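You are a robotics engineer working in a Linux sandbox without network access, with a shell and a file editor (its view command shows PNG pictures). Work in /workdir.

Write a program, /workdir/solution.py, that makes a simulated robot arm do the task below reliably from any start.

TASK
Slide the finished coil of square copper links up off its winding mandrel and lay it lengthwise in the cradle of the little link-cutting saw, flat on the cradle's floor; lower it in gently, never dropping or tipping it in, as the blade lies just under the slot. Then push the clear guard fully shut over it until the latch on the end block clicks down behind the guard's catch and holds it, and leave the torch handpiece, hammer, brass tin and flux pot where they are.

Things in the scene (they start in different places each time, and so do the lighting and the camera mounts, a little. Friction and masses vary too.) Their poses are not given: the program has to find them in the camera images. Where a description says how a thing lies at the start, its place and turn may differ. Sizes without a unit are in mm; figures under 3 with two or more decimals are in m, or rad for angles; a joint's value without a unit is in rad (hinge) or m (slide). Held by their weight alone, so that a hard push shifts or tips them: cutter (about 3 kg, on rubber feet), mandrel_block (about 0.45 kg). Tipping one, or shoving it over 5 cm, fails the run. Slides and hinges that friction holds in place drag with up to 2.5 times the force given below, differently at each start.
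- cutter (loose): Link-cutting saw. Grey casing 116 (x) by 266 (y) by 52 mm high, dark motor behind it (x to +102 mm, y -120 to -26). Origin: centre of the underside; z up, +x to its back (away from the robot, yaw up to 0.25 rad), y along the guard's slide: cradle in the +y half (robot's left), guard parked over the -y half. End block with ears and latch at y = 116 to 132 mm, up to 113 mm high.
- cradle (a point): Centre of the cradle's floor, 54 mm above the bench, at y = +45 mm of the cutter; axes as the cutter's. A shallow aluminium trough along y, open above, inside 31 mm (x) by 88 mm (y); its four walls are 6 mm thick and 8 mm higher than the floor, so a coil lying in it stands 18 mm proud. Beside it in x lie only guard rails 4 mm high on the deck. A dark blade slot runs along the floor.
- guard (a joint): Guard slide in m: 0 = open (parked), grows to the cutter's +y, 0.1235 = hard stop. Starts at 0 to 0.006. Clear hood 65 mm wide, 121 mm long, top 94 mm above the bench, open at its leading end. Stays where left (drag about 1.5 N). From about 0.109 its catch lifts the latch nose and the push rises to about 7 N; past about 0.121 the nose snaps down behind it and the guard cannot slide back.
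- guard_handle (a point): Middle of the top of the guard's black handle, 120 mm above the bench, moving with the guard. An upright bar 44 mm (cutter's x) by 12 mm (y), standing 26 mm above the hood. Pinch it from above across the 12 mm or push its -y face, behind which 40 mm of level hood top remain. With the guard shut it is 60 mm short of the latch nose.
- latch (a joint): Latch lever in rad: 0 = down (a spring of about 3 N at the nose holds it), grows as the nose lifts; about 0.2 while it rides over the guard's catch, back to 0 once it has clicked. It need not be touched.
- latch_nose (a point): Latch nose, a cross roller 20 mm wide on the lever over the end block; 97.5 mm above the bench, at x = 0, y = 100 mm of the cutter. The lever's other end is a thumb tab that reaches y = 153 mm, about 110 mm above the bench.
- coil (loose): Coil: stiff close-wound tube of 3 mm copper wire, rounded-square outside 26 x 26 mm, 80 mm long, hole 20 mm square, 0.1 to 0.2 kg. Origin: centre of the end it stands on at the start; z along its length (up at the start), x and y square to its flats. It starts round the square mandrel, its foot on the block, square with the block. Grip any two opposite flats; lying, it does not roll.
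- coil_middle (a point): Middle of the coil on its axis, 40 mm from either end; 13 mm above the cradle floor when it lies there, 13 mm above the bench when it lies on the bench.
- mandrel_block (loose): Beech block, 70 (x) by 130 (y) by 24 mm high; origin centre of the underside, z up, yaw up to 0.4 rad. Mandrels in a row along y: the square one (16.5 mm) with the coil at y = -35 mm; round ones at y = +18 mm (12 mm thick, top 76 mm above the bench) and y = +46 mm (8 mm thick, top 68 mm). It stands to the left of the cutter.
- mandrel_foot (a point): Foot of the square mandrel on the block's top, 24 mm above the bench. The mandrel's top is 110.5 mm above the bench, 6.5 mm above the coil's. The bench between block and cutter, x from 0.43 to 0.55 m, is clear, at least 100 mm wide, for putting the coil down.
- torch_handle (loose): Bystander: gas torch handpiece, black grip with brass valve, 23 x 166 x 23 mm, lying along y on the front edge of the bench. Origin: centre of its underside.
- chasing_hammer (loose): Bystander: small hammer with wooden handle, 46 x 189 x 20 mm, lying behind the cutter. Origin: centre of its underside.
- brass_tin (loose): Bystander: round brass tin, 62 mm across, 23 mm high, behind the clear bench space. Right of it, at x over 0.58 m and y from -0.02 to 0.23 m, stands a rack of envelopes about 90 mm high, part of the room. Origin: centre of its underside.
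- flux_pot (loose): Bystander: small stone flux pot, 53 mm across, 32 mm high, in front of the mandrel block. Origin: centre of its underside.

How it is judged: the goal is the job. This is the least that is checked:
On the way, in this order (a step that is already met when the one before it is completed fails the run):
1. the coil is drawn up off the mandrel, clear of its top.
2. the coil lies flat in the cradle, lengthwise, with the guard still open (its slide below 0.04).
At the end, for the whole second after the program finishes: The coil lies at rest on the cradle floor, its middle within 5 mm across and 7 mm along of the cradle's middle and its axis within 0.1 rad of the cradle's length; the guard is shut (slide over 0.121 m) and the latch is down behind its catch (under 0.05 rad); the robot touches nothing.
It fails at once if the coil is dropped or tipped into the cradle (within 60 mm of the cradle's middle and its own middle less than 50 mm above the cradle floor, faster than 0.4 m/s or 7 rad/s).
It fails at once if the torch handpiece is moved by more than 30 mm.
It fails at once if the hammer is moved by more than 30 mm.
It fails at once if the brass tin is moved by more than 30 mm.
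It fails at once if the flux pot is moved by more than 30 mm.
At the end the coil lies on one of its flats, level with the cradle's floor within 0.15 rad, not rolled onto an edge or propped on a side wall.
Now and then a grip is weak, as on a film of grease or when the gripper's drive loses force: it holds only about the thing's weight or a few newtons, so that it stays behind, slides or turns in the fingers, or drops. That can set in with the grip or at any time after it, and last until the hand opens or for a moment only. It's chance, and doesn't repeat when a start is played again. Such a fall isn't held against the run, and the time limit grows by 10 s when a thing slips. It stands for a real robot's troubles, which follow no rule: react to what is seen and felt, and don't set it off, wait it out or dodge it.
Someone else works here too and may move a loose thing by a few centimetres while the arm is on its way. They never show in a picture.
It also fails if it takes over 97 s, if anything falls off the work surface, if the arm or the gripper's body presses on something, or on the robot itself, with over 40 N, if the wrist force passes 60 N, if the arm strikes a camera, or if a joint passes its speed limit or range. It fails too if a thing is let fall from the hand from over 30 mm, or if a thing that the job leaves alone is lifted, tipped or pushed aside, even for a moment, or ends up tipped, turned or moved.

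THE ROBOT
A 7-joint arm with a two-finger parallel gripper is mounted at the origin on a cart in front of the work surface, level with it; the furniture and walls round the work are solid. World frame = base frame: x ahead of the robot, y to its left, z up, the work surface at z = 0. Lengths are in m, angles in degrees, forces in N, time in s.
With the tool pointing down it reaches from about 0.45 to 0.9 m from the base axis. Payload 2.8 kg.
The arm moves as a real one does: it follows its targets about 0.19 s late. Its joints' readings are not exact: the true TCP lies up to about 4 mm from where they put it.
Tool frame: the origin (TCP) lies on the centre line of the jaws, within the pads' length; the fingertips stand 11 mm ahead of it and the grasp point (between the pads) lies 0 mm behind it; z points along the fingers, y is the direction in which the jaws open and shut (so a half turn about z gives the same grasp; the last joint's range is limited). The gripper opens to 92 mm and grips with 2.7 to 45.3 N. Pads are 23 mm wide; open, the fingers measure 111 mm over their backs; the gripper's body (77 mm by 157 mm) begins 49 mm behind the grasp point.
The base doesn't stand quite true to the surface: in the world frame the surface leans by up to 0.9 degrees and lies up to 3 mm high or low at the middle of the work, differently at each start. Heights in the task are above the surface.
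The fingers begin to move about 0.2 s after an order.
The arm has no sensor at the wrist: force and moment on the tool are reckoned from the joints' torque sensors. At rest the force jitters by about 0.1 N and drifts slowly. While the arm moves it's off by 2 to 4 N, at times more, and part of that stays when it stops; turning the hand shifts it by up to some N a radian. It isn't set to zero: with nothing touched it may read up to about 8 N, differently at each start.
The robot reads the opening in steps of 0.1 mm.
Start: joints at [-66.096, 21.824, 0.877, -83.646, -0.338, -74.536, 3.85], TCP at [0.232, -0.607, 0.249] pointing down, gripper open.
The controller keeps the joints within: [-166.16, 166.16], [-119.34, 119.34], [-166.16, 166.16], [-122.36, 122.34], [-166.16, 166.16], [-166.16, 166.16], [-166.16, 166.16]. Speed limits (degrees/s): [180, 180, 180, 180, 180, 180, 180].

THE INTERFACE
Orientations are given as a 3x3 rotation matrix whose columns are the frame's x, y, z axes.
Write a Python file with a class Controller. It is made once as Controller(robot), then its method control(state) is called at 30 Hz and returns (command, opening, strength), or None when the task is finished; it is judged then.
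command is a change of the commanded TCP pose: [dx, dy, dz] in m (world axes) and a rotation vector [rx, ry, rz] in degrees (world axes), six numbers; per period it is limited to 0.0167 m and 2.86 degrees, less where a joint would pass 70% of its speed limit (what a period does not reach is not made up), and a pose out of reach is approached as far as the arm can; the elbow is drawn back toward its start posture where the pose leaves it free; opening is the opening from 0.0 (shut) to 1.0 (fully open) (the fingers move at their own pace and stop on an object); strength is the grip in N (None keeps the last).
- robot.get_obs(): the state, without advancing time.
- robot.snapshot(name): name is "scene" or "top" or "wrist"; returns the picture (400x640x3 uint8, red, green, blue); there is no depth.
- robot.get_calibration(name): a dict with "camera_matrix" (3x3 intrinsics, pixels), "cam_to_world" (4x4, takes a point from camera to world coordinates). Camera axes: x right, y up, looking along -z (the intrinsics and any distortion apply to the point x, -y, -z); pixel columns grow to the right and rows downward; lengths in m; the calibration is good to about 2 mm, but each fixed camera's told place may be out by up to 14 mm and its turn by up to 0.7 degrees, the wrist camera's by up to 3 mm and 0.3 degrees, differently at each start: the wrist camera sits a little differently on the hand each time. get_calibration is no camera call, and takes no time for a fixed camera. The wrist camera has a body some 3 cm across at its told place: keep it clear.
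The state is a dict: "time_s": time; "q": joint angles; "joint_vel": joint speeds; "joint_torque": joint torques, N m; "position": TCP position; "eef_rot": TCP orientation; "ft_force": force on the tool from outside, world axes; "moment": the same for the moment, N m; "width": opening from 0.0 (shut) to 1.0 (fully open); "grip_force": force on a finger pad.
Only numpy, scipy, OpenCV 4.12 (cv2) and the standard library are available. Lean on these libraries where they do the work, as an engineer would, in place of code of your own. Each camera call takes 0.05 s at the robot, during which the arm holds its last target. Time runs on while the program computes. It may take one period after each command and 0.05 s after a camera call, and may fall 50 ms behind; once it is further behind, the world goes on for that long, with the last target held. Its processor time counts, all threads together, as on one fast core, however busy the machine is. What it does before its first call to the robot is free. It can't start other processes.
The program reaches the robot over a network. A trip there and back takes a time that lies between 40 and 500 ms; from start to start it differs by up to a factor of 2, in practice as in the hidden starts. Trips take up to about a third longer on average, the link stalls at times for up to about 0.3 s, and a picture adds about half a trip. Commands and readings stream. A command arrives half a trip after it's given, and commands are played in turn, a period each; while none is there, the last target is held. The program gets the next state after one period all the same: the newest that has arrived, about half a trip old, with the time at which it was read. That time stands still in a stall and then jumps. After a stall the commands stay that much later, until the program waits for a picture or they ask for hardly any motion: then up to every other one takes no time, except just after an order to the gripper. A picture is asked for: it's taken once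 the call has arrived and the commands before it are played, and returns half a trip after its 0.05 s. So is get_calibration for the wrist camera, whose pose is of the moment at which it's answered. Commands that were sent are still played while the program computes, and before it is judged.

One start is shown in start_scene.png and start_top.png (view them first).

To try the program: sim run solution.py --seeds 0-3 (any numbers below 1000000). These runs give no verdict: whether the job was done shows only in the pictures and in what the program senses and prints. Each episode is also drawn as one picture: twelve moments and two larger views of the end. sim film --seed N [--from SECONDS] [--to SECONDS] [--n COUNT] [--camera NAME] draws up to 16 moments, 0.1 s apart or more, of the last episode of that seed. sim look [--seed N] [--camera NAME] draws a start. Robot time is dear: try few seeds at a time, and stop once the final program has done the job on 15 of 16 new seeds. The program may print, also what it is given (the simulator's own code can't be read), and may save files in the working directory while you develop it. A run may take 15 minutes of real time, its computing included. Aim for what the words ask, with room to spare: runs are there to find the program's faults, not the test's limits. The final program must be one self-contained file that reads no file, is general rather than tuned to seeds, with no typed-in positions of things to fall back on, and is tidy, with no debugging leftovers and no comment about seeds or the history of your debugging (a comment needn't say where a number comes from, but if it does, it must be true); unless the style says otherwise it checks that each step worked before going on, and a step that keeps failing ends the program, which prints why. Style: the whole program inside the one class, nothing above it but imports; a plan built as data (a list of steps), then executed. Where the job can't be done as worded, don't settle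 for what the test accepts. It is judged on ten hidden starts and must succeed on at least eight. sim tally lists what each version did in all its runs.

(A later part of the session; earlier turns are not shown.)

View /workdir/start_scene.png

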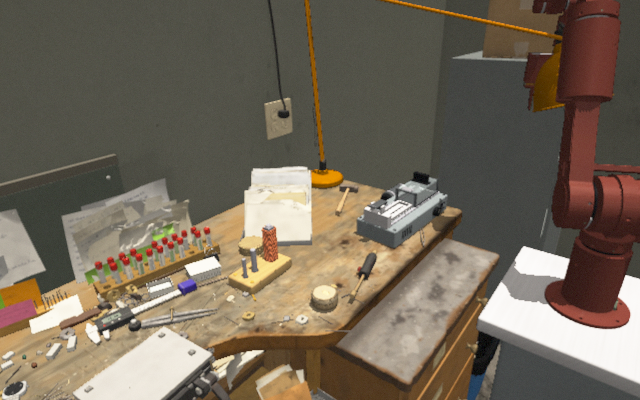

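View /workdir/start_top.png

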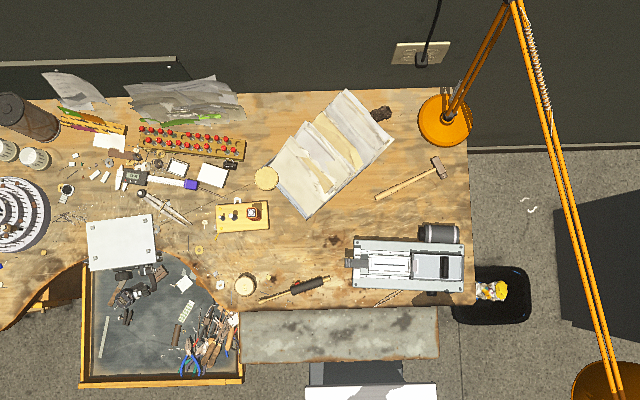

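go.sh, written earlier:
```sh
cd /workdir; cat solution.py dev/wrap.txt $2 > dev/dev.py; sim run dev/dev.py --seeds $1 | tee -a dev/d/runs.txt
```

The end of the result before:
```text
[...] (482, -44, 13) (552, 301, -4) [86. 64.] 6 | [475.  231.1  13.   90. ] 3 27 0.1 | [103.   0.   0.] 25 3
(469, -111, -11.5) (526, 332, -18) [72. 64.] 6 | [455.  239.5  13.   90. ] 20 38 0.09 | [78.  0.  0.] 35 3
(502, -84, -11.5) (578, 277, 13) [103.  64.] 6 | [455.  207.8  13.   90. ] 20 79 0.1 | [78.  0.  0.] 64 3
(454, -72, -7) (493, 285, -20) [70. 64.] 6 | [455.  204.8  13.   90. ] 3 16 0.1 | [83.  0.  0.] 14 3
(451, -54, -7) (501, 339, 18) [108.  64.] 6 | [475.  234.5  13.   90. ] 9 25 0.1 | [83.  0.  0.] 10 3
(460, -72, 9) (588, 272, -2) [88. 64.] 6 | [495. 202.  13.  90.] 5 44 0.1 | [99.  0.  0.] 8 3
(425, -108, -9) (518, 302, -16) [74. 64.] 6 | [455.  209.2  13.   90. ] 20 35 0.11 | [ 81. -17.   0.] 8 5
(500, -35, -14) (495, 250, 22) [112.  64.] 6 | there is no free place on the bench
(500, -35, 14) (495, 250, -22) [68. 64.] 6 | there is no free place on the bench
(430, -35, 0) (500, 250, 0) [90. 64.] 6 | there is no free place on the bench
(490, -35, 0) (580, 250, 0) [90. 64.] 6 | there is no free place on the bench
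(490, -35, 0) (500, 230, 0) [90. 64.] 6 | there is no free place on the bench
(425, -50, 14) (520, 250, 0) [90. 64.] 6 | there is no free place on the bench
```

```bash
cd /workdir; cat > dev/ed.py <<'E'
s=open('/workdir/solution.py').read()
def rep(a,b):
    global s
    assert s.count(a)==1,(s.count(a),a)
    s=s.replace(a,b)
def between(a,b,new):
    global s
    i=s.index(a);j=s.index(b,i);s=s[:i]+new+s[j:]
def save(): open('/workdir/solution.py','w').write(s)
E
python3 - <<'E'
from dev.ed import *
between("    def choose_spot(","    def best(",'''    def choose_spot(self):
        """Where on the free strip to lay the coil; returns its pose there and the hand's. The hand
        leans towards the saw, so as to hold the coil level. Where room is short it stays upright
        instead, or faces the other way."""
        cloud = self.obstacles()
        in_coil = np.linalg.inv(self.held)
        level = np.clip(np.arctan2(-in_coil[0, 2], -in_coil[2, 2]), -0.8, 0.0)
        saw_end = (self.saw @ (0.0, 0.133, 0.0, 1.0))[1]
        block_end = saw_end + 0.15 if self.block is None else (self.block @ (0.0, -0.065, 0.0, 1.0))[1]
        middle, half_width = np.mean(self.FREE_STRIP), np.ptp(self.FREE_STRIP) / 2
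        spots = []
        for x, y, turn in product((-0.035, -0.018, 0.0, 0.018), np.arange(block_end - 0.04, saw_end + 0.045, -0.01)[:10],
                                  (-0.4, 0.0, 0.4)):
            spot = self.pose((middle + x, y, self.bench_height(y) + self.COIL_HALF[2]), np.pi / 2 + turn)
            regrips = [spot @ self.hand_pose((0.0, 0.0, 0.01), yaw) for yaw in (0.0, np.pi)]
            if abs(x) + 0.04 * abs(turn) + 0.022 < half_width and self.reach_margin(regrips[0]) > 0.006:
                room = min(self.distance(cloud, spot, [(-self.COIL_HALF, self.COIL_HALF)]) - 0.004,
                           max(self.clearance(hand, cloud, self.NARROW_OPENING) for hand in regrips))
                spots.append((spot, room, 0.005 * abs(turn) + 0.05 * abs(x)))
        options = []
        for rank, (yaw, lean) in enumerate(product((0.0, np.pi), (level, 0.0))):
            for spot, room, cost in spots:
                spot = spot @ self.pose(yaw=yaw)
                hand = spot @ self.hand_pose(in_coil[:3, 3], 0.0, lean)
                if room > 0 and self.reach_margin(hand) > 0.006:
                    room = min(room, self.clearance(hand, cloud, self.NARROW_OPENING))
                    options.append((min(room, 0.02) - cost - 0.002 * rank, room, spot, hand))
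            if any(option[1] > 0.01 for option in options):
                break
        return self.best(options, "there is no free place on the bench")

''')
rep("35.0, 14.0","35.0, 10.0")
rep("22.0, 5.0, 15.0","22.0, 4.5, 15.0")
save()
E
sed -i 's/print(six(sp)\[:4\],/print(six(sp)[:4],round(np.degrees(c.to_angles(h)[4])),/' dev/t3.py; python3 -m dev.t3; bash dev/go.sh 1
```

```text
(469, -141, 11.5) (559, 250, -6) [84. 64.] 6 | [472.  170.2  13.   90. ] -26 23 39 0.23 | [102.   0.   0.] 23 3
(482, -44, 13) (552, 301, -4) [86. 64.] 6 | [472.  231.1  13.   90. ] 0 29 30 0.25 | [103.   0.   0.] 25 3
(469, -111, -11.5) (526, 332, -18) [72. 64.] 6 | [455.  253.5  13.   90. ] -26 20 26 0.13 | [78.  0.  0.] 35 3
(502, -84, -11.5) (578, 277, 13) [103.  64.] 6 | [455.  207.8  13.   90. ] -26 20 79 0.16 | [78.  0.  0.] 64 3
(454, -72, -7) (493, 285, -20) [70. 64.] 6 | [472.  186.8  13.   90. ] 0 25 27 0.18 | [83.  0.  0.] 14 3
(451, -54, -7) (501, 339, 18) [108.  64.] 6 | [472.  240.5  13.   90. ] -26 13 19 0.14 | [83.  0.  0.] 10 3
(460, -72, 9) (588, 272, -2) [88. 64.] 6 | [472. 202.  13.  90.] 0 29 66 0.18 | [99.  0.  0.] 8 3
(425, -108, -9) (518, 302, -16) [74. 64.] 6 | [455.  203.2  13.   90. ] -26 20 40 0.14 | [ 81. -17.   0.] 8 5
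(500, -35, -14) (495, 250, 22) [112.  64.] 6 | [472.  142.2  13.  -67.1] 0 18 26 0.1 | [76.  0.  0.] 62 3
(500, -35, 14) (495, 250, -22) [68. 64.] 6 | [455.  162.2  13.  -90. ] 0 8 25 0.1 | [104.   0.   0.] 41 3
(430, -35, 0) (500, 250, 0) [90. 64.] 6 | [455. 160.  13. -90.] 0 15 20 0.09 | [ 90. -17.   0.] 1 5
(490, -35, 0) (580, 250, 0) [90. 64.] 6 | [472. 180.  13. -90.] -26 21 49 0.09 | [90.  0.  0.] 43 3
(490, -35, 0) (500, 230, 0) [90. 64.] 6 | [455. 150.  13. -90.] 0 7 10 0.03 | [90. -6. -0.] 47 4
(425, -50, 14) (520, 250, 0) [90. 64.] 6 | [455. 180.  13.  90.] 0 13 17 0.1 | [104. -17.  -0.] 6 5
seed 1: ran (32.5 s, 0.17 s of it while the program computed)
  peaks (forces smoothed over 0.04 s; joint_speed as a share of its limit): {'wrist_N': 1.39, 'joint_speed': 0.34}
  printed:
    key 719314fa
    0.5 calibrate the wrist camera 
    0.5 survey the bench 
    4.8 cross over the lamp 
    6.1 find the saw  saw 482.7 -44.3 -3.5 12.9 0.0 0.0
    8.7 find the coil  coil 552.3 300.8 65.4 -3.4 90.0 0.0
    12.8 s: could not grip the standing coil: it is no longer where it was seen
    17.9 find the coil  coil 553.3 299.8 61.8 -92.0 90.0 0.0
    22.0 s: could not grip the standing coil: it is no longer where it was seen
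    27.0 find the coil  coil 553.3 300.1 63.3 -91.9 90.0 0.0
    31.1 s: could not grip the standing coil: it is no longer where it was seen
    Stopped: 'grip the standing coil' failed 3 times.
seed 1 drawn, picture: /workdir/pics/film_16_1.png
1 run
```

```bash
cd /workdir; python3 -m dev.v 719314fa; cat > dev/t4.py <<'E'
from dev.v import *
from dev.t1x import six
L,V=load(sys.argv[1])
for i,d in enumerate(V):
    if not d['step'].startswith('grip'):continue
    c,v=mk(d);o,_=c.coil_blob(v);ky=(0.005, 0.01, 0.01, 0, 0, 0) if c.standing() else None
    s=c.fit_coil([v],c.coil,(20,10,5,3),ky);print(i,six(c.coil),six(s),round(c.overlap(v,o,c.coil),2),round(c.overlap(v,o,s),2))
E
python3 -m dev.t4 719314fa
```

View /tmp/a.png

```text
3 [552.3 300.8  65.4  86.6  90.    0. ] [552.6 300.8  62.9  86.6  90.    0. ] 0.87 0.9
Traceback (most recent call last):
  File "/workdir/dev/t4.py", line 7, in <module>
    s=c.fit_coil([v],c.coil,(20,10,5,3),ky);print(i,six(c.coil),six(s),round(c.overlap(v,o,c.coil),2),round(c.overlap(v,o,s),2))
                                                                             ~~~~~~~~~^^^^^^^^^^^^
  File "/workdir/solution.py", line 858, in overlap
    cv2.fillConvexPoly(seen, outline, 1)
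    ~~~~~~~~~~~~~~~~~~^^^^^^^^^^^^^^^^^^
cv2.error: OpenCV(4.12.0) /io/opencv/modules/imgproc/src/drawing.cpp:2404: error: (-215:Assertion failed) points.checkVector(2, CV_32S) >= 0 in function 'fillConvexPoly'
```

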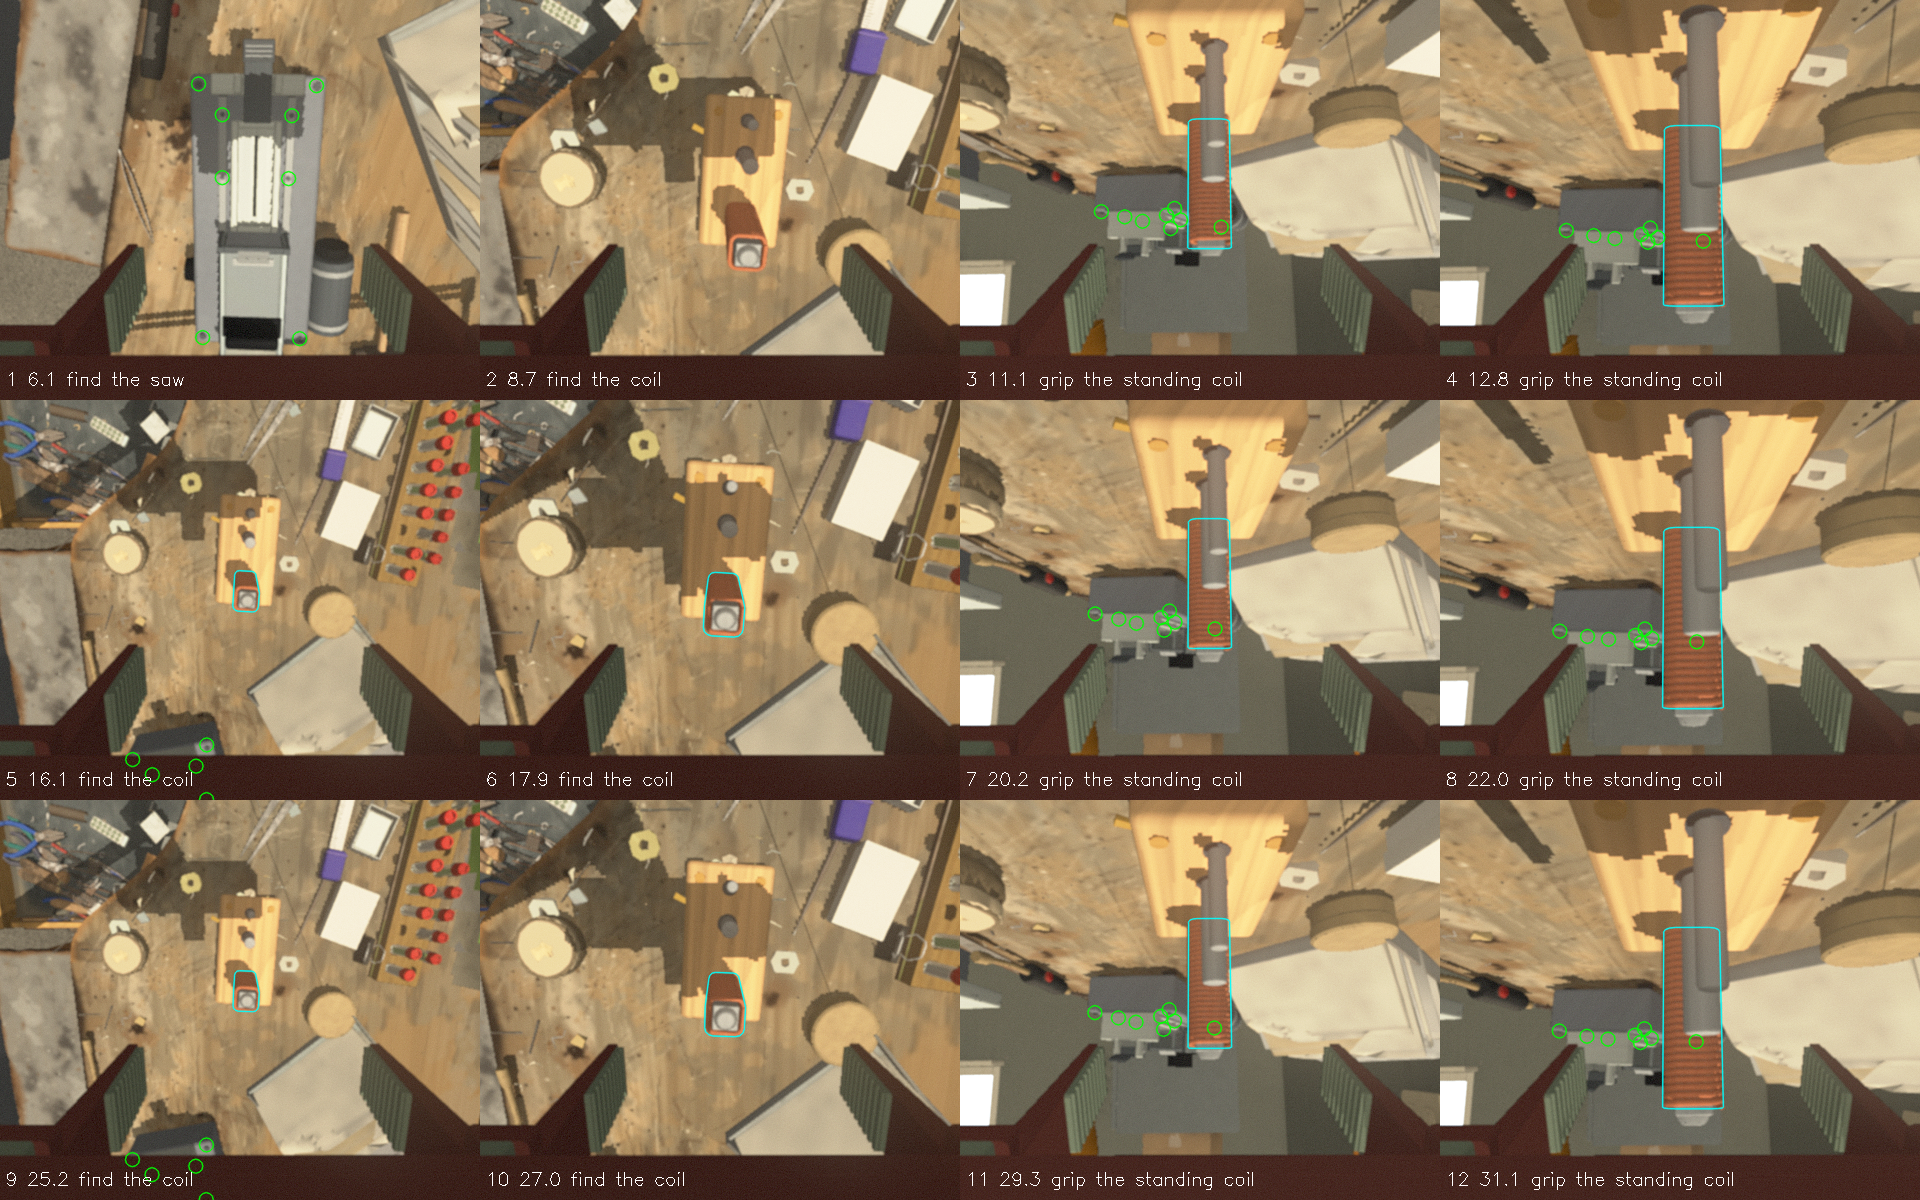

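```bash
cd /workdir; python3 - <<'E'
from dev.ed import *
between("        outline, _ = self.coil_blob(view)\n        if outline is None or self.overlap","        self.coil_views.append(view)",'''        outlines = self.copper_blobs(view)[:4]
        if max((self.overlap(view, outline, self.coil) for outline in outlines), default=0.0) < 0.3:
            raise self.Failure("it is no longer where it was seen")
        keep_yaw = (0.005, 0.01, 0.01, 0, 0, 0) if self.standing() else None
        seen = self.fit_coil([view], self.coil, (20, 10, 5, 3), keep_yaw)
        if (np.linalg.norm(seen[:3, 3] - self.coil[:3, 3]) > 0.016
                or max(self.overlap(view, outline, seen) for outline in outlines) < 0.6):
            raise self.Failure("it is no longer where it was seen")
''')
between('''        self.opening = self.FULL_OPENING
        if self.coil is None and self.first_guess''',"    def grip_standing(",'''        yield from self.rise(0.15)
        self.opening = self.FULL_OPENING
        guess = self.first_guess if self.coil is None else self.coil[:3, 3]
        for camera in ("scene", "top", "scene", "top"):
            if guess is not None:
                place = (max(guess[0], 0.43), guess[1] + 0.01, self.LOOK_HEIGHT)
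                yield from self.go([self.hand_pose(place, np.pi / 2)])
                view, looked_at = self.wrist_view(), guess
                guess = self.spot_coil(view)
                if guess is not None and np.linalg.norm((guess - looked_at)[:2]) < 0.05:
                    self.coil_views = [view]
                    self.set_coil(self.recognise_coil(view))
                    return
            if guess is None:
                guess = self.spot_coil(self.fixed_view(camera))
        raise self.Failure("no camera sees it")

''')
rep("0.56, 0.21, 0.128","0.56, 0.195, 0.128")
save()
E
sed -i 's/o,_=c.coil_blob(v)/o=c.copper_blobs(v)[0]/' dev/t4.py; python3 -m dev.t4 719314fa && bash dev/go.sh 1;  python3 -m dev.v 719314fa
```

```text
3 [552.3 300.8  65.4  86.6  90.    0. ] [552.6 300.8  62.9  86.6  90.    0. ] 0.87 0.9
4 [552.6 300.   63.   86.6  90.    0. ] [552.6 299.9  62.6  86.6  90.    0. ] 0.95 0.95
7 [553.3 299.8  61.8  88.   90.    0. ] [552.9 302.2  63.4  88.   90.    0. ] 0.91 0.87
8 [553.  300.1  62.6  88.   90.    0. ] [552.8 300.1  62.4  88.   90.    0. ] 0.97 0.96
11 [553.3 300.1  63.3  88.1  90.    0. ] [552.8 302.5  63.3  88.1  90.    0. ] 0.93 0.87
12 [552.9 300.3  62.8  88.1  90.    0. ] [552.7 300.1  62.4  88.1  90.    0. ] 0.96 0.95
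seed 1: ran (47.07 s, 0.67 s of it while the program computed)
  peaks (forces smoothed over 0.04 s; joint_speed as a share of its limit): {'wrist_N': 14.38, 'joint_speed': 0.34}
  printed:
    key 719314fa
    0.5 calibrate the wrist camera 
    0.5 survey the bench 
    4.8 cross over the lamp 
    6.1 find the saw  saw 482.7 -44.3 -3.5 12.9 0.0 0.0
    8.6 find the coil  coil 552.4 299.7 62.8 87.7 90.0 0.0
    14.2 grip the standing coil  coil 552.6 299.8 62.6 87.7 90.0 0.0 tcp/coil -20.0 0.0 7.5 0.0 -25.8 0.0 w 26.0
    16.8 draw the coil up  tcp/coil -21.8 0.0 7.5 0.0 -25.8 0.0 w 26.0
       touch -1.4
    25.8 lay the coil on the bench  coil 472.0 229.8 11.0 90.0 0.0 0.0
    30.6 grip the lying coil  coil 473.7 226.4 11.0 89.9 0.0 0.0 tcp/coil 0.0 0.0 9.5 0.0 0.0 0.0 w 26.0
    34.1 carry the coil to the saw  saw 482.2 -44.7 -4.8 12.9 0.0 0.0 tcp/coil -0.5 0.0 9.5 0.0 0.0 0.0 w 26.0
       touch 1.9
    38.8 lower the coil into the cradle  coil/saw 1.0 44.2 68.9 90.0 -0.0 -0.2
    40.9 check the coil's seat  saw 482.2 -44.4 -3.8 12.7 0.0 0.0 coil/saw -1.4 46.5 67.0 90.1 0.0 0.0
    42.9 s: could not push the guard shut: the saw's screws and slot are not seen
    44.2 s: could not push the guard shut: the saw's screws and slot are not seen
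    45.6 s: could not push the guard shut: the saw's screws and slot are not seen
    Stopped: 'push the guard shut' failed 3 times.
seed 1 drawn, picture: /workdir/pics/film_17_1.png
1 run
```

View /tmp/a.png

```bash
cd /workdir; python3 -m dev.f 719314fa 20 25.8 3; sim film --seed 1 --from 20 --to 26 --n 12 --camera wrist
```

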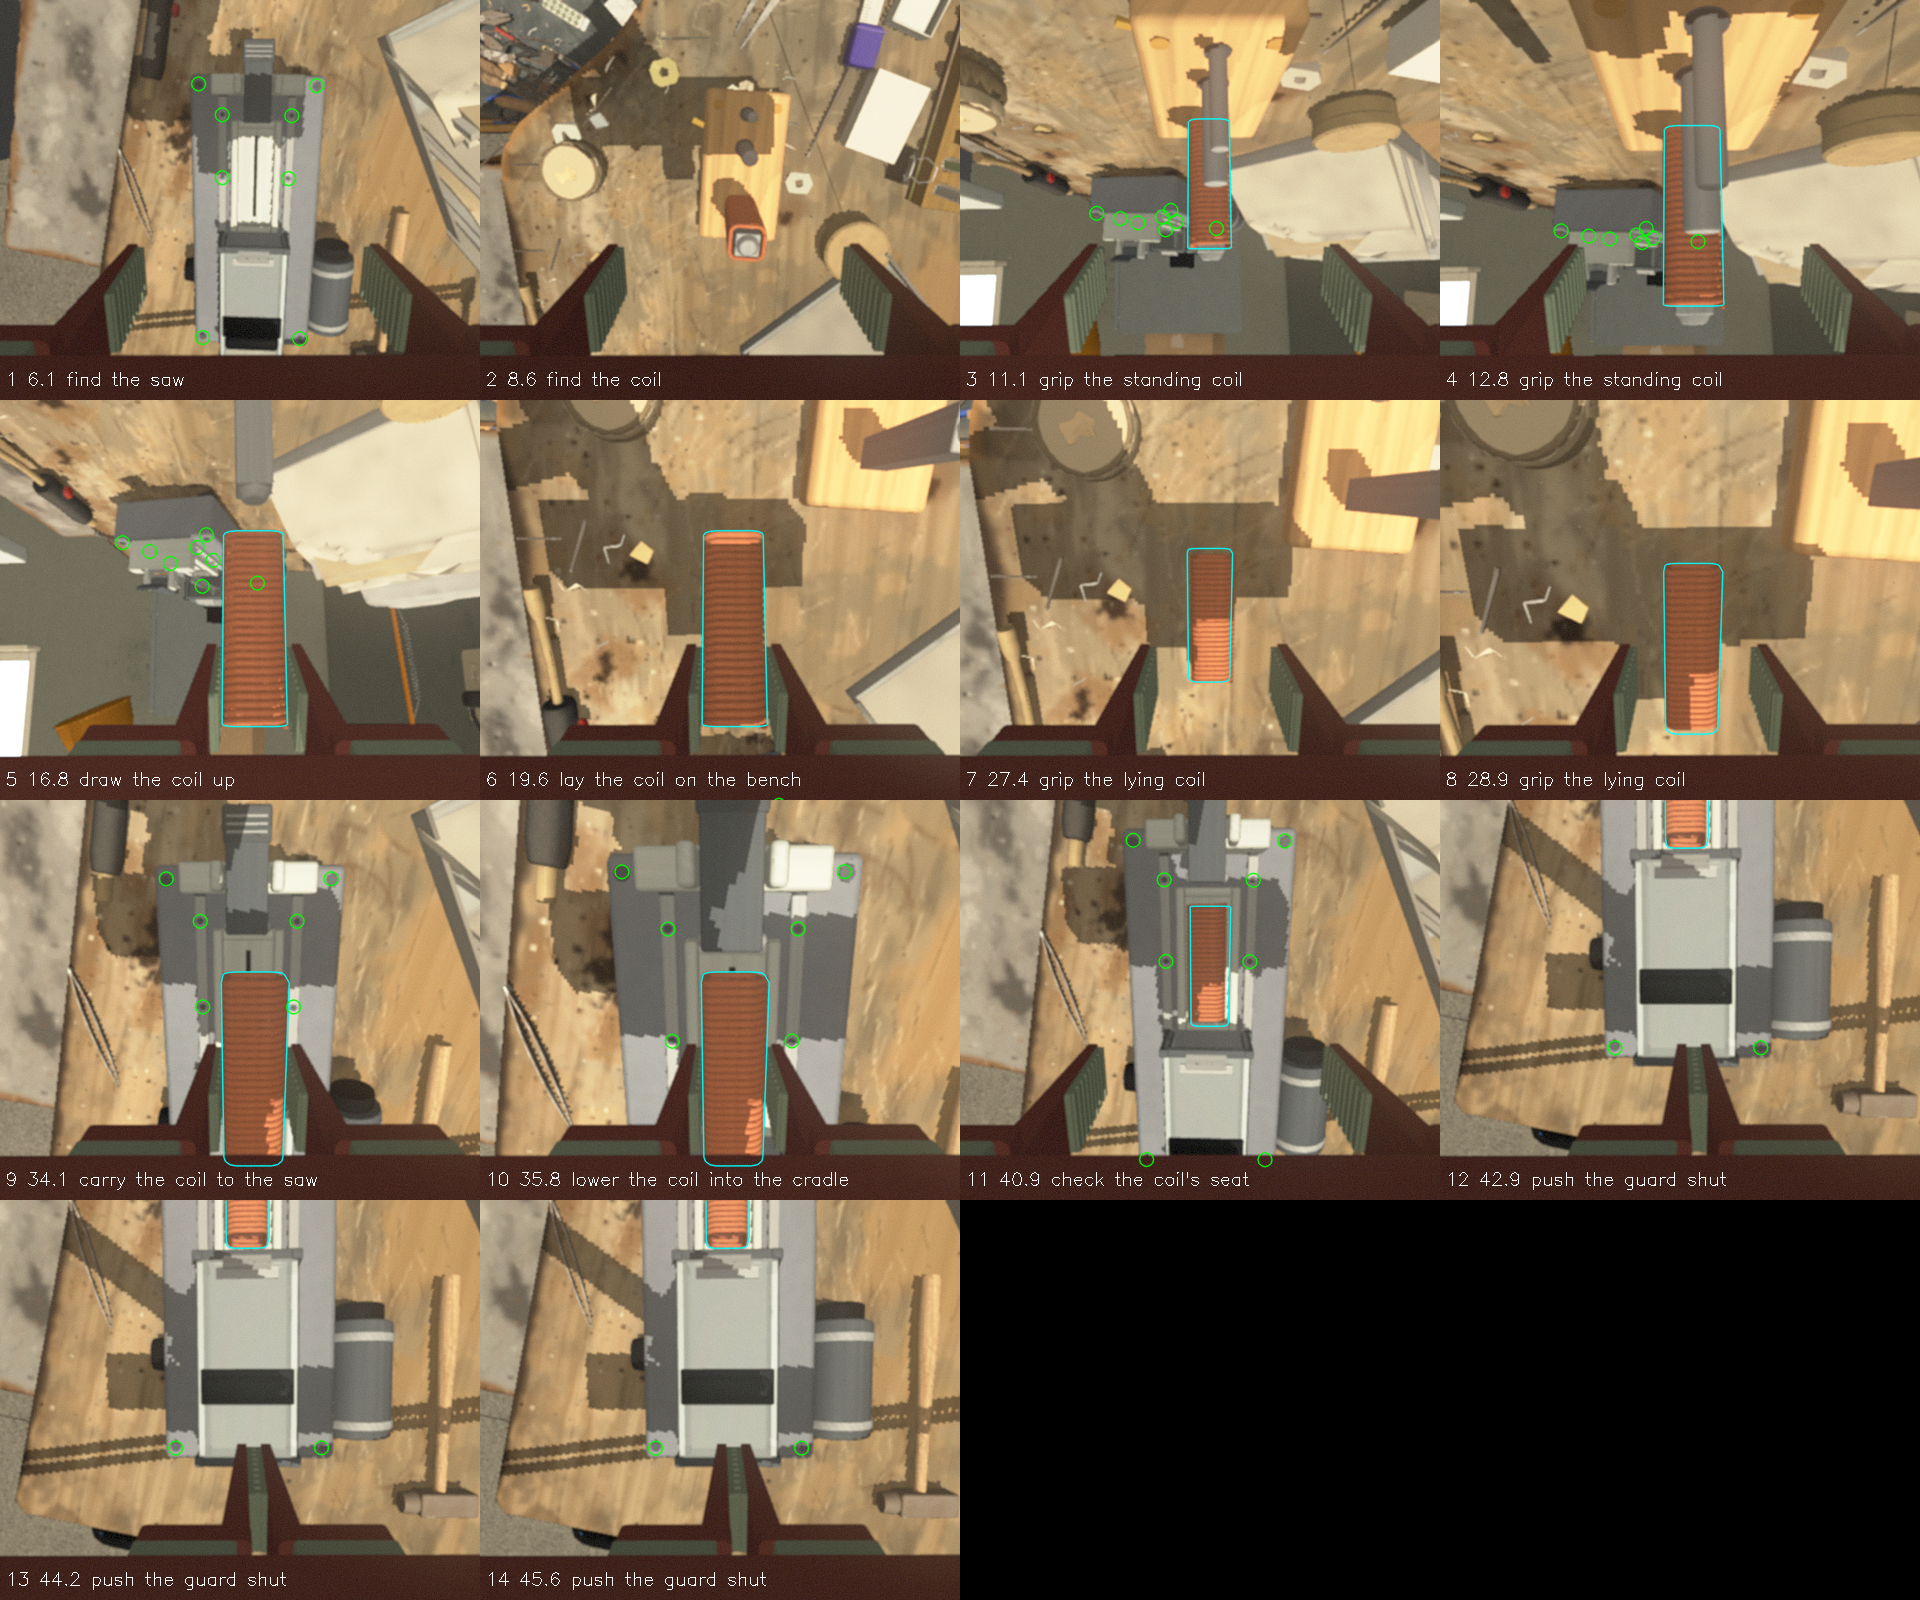

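```text
20.00 lay the coil [472.  221.6  98.4] [471.8 208.1 104.7] [-4.   6.2 -2.4] 0 26.0 34.8
20.07 lay the coil [472.  223.   91.8] [471.6 208.8 104.5] [-4.6  5.8 -2.4] 0 26.0 34.8
20.20 lay the coil [472.  223.   83.8] [471.  212.2 102.9] [-4.6  6.6 -1.7] 0 26.0 34.8
20.29 lay the coil [472.  223.   75.8] [471.5 216.5 100.9] [-4.3  6.7 -2.7] 0 26.0 34.8
20.39 lay the coil [472.  223.   67.8] [471.9 220.6  96.8] [-3.8  7.7 -2.5] 0 26.0 34.8
20.49 lay the coil [472.  223.   59.8] [473.6 222.8  91.9] [-4.   6.5 -2.1] 0 26.0 34.8
20.60 lay the coil [472. 223.  53.] [473.3 224.1  84.1] [-4.3  6.4 -1.3] 0 26.0 34.8
20.68 lay the coil [472.  223.   48.9] [472.2 223.8  77.3] [-5.1  5.9 -1.1] 0 26.0 34.8
20.80 lay the coil [472.  223.   47.4] [472.  223.5  67.8] [-4.1  6.2 -1.6] 0 26.0 34.8
20.90 lay the coil [472.  222.7  46.5] [471.9 223.2  60.3] [-4.1  6.5 -3.2] 0 26.0 34.8
21.00 lay the coil [472.  221.3  44.2] [471.9 222.9  54.6] [-3.6  7.2 -2.3] 0 26.0 34.8
21.10 lay the coil [472.  218.9  40.6] [471.9 222.7  51.2] [-3.9  6.2 -2.3] 0 26.1 9.9
21.20 lay the coil [472.  216.   36.6] [472.1 222.5  49.3] [-3.   6.6 -2.6] 0 26.1 9.9
21.30 lay the coil [472.  213.4  32.3] [472.1 221.8  47.3] [-3.8  7.5 -2.1] 0 26.1 9.9
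21.38 lay the coil [472.  211.1  27.9] [472.1 220.4  45.1] [-4.2  7.  -1.6] 0 26.1 9.9
21.50 lay the coil [472.  209.3  24. ] [472.3 217.8  41.3] [-5.3  7.6  1.5] 0 26.1 10.0
21.59 lay the coil [472.  208.3  21.5] [472.6 215.5  38. ] [-3.5  6.8  1.8] 0 26.1 10.0
21.70 lay the coil [472.  207.9  20.5] [472.7 212.5  33.4] [-5.2  6.5  1.5] 0 26.1 10.0
21.80 lay the coil [472.  207.9  21.9] [472.7 210.   29. ] [-3.6  7.4  1.1] 0 26.1 10.0
21.90 lay the coil [472.  207.9  23.9] [472.6 208.3  25.5] [-4.6  7.2  1.5] 0 26.1 10.0
21.97 lay the coil [472.  207.9  25.9] [472.5 207.5  24. ] [-5.1  6.9  0.2] 0 26.1 10.0
22.10 lay the coil [472.  207.9  27.4] [472.4 207.2  23. ] [-4.5  6.8  0.4] 0 26.1 10.0
22.19 lay the coil [472.  207.9  27.3] [472.6 207.2  23.1] [-4.4  6.8  0.3] 0 26.1 10.0
22.30 lay the coil [472.  207.9  26.5] [472.  207.   23.6] [-4.3  7.  -2.3] 0 26.1 10.0
22.40 lay the coil [472.  207.9  25.7] [469.7 206.7  25.1] [-5.3  6.9 -2.2] 0 26.1 10.0
22.50 lay the coil [472.  207.9  24.9] [469.8 208.   26.3] [-4.4  7.1 -1.8] 0 26.1 10.0
22.59 lay the coil [472.  207.9  24.1] [469.8 208.   26.7] [-4.5  7.5 -1.3] 0 26.1 10.0
22.70 lay the coil [472.  207.9  23.3] [469.9 208.2  26.7] [-4.4  7.6 -1.8] 0 26.1 10.0
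22.80 lay the coil [472.  207.9  22.5] [470.5 208.4  26.7] [-4.2  7.7 -1.7] 0 26.1 10.0
22.89 lay the coil [472.  207.9  21.7] [471.  208.4  26.7] [-3.8  8.  -1.6] 0 26.1 10.0
23.00 lay the coil [472.  207.9  20.9] [471.6 208.2  26.4] [-4.8  7.8 -1.3] 0 26.1 10.0
23.09 lay the coil [472.  207.9  20.1] [471.9 207.9  25.5] [-4.7  8.6 -1.2] 0 26.1 10.0
23.20 lay the coil [472.  207.9  19.3] [472.3 207.5  24.4] [-4.2  8.4 -1.3] 0 26.1 10.0
23.30 lay the coil [472.  207.9  18.5] [472.5 207.1  23.5] [-4.   7.9 -1.3] 0 26.1 10.0
23.39 lay the coil [472.  207.9  17.7] [472.9 207.1  23. ] [-4.5  7.1  1.5] 0 26.1 10.0
23.50 lay the coil [472.  207.9  16.9] [473.2 207.2  22.3] [-4.5  7.5  1.7] 0 26.1 10.0
23.58 lay the coil [472.  207.9  16.1] [473.3 207.4  21.5] [-4.2  7.7  1.4] 0 26.1 10.0
23.67 lay the coil [472.  207.9  15.3] [473.4 207.5  20.9] [-4.1  7.2  1.2] 0 26.1 10.0
23.79 lay the coil [472.  207.9  14.5] [473.6 207.6  19.8] [-3.7  7.1  1.2] 0 26.1 10.0
23.90 lay the coil [472.  207.9  13.7] [473.3 207.2  18.7] [-3.5  6.9  0.7] 0 26.1 10.0
24.00 lay the coil [472.  207.9  12.9] [473.3 206.9  17.6] [-3.6  7.6  0.8] 0 26.1 10.0
24.10 lay the coil [472.  207.9  12.1] [473.3 206.8  17.3] [-4.3  7.   5.5] 0 26.1 10.0
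24.19 lay the coil [473.3 206.8  17.3] [473.4 206.8  17.3] [-5.4  6.9  9.9] 0 26.1 10.0
24.30 lay the coil [473.3 206.8  17.3] [473.5 206.9  17.1] [-6.3  6.3 13.1] 0 26.1 10.0
24.40 lay the coil [473.3 206.8  17.3] [473.7 206.9  17. ] [-6.2  6.4 13.5] 0 26.1 10.0
24.49 lay the coil [473.3 206.8  17.3] [473.7 206.9  17. ] [-4.5  7.1  7.3] 0 26.1 10.0
24.60 lay the coil [473.3 206.8  17.3] [473.7 206.9  17.1] [-3.9  7.3  4.8] 26 26.1 10.0
24.69 lay the coil [473.3 206.8  17.3] [473.7 206.9  17.1] [-3.9  7.3  4.3] 27 26.1 10.0
24.79 lay the coil [473.3 206.8  17.3] [473.6 206.9  17.1] [-3.9  7.3  4.3] 29 26.1 10.0
24.88 lay the coil [473.3 206.8  17.3] [473.7 206.9  17.1] [-3.9  7.2  4.2] 48 26.1 10.0
24.99 lay the coil [473.3 206.8  17.3] [473.7 206.9  17.1] [-3.9  7.5  4. ] 48 26.1 10.0
25.08 lay the coil [473.3 206.8  17.3] [473.6 207.   16.7] [-3.9  8.  -1.5] 48 26.8 0.0
25.19 lay the coil [473.3 206.8  17.3] [472.6 207.1  16.8] [-3.8  7.3 -0.3] 48 28.5 0.1
25.29 lay the coil [473.3 206.8  17.3] [471.5 207.6  17.1] [-3.9  7.8 -0.2] 48 42.9 0.0
25.40 lay the coil [473.4 206.8  22.9] [471.8 207.5  17.6] [-4.1  7.6 -0.7] 48 47.5 0.0
25.48 lay the coil [473.5 206.8  36.7] [471.8 207.6  18. ] [-4.1  7.6 -0.9] 48 47.9 0.0
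25.57 lay the coil [473.6 206.9  53.3] [471.9 207.7  18.3] [-4.   7.7 -0.9] 48 47.9 0.0
25.69 lay the coil [473.7 206.9  64.4] [471.2 207.   20.8] [-3.   8.4 -1.6] 48 47.9 0.0
25.79 grip the lyi [473.6 207.5  67.8] [470.8 205.6  28.7] [-4.3  7.2 -1.2] 48 47.9 0.0
picture: /workdir/pics/part_0_1.png
```

View /workdir/pics/part_0_1.png

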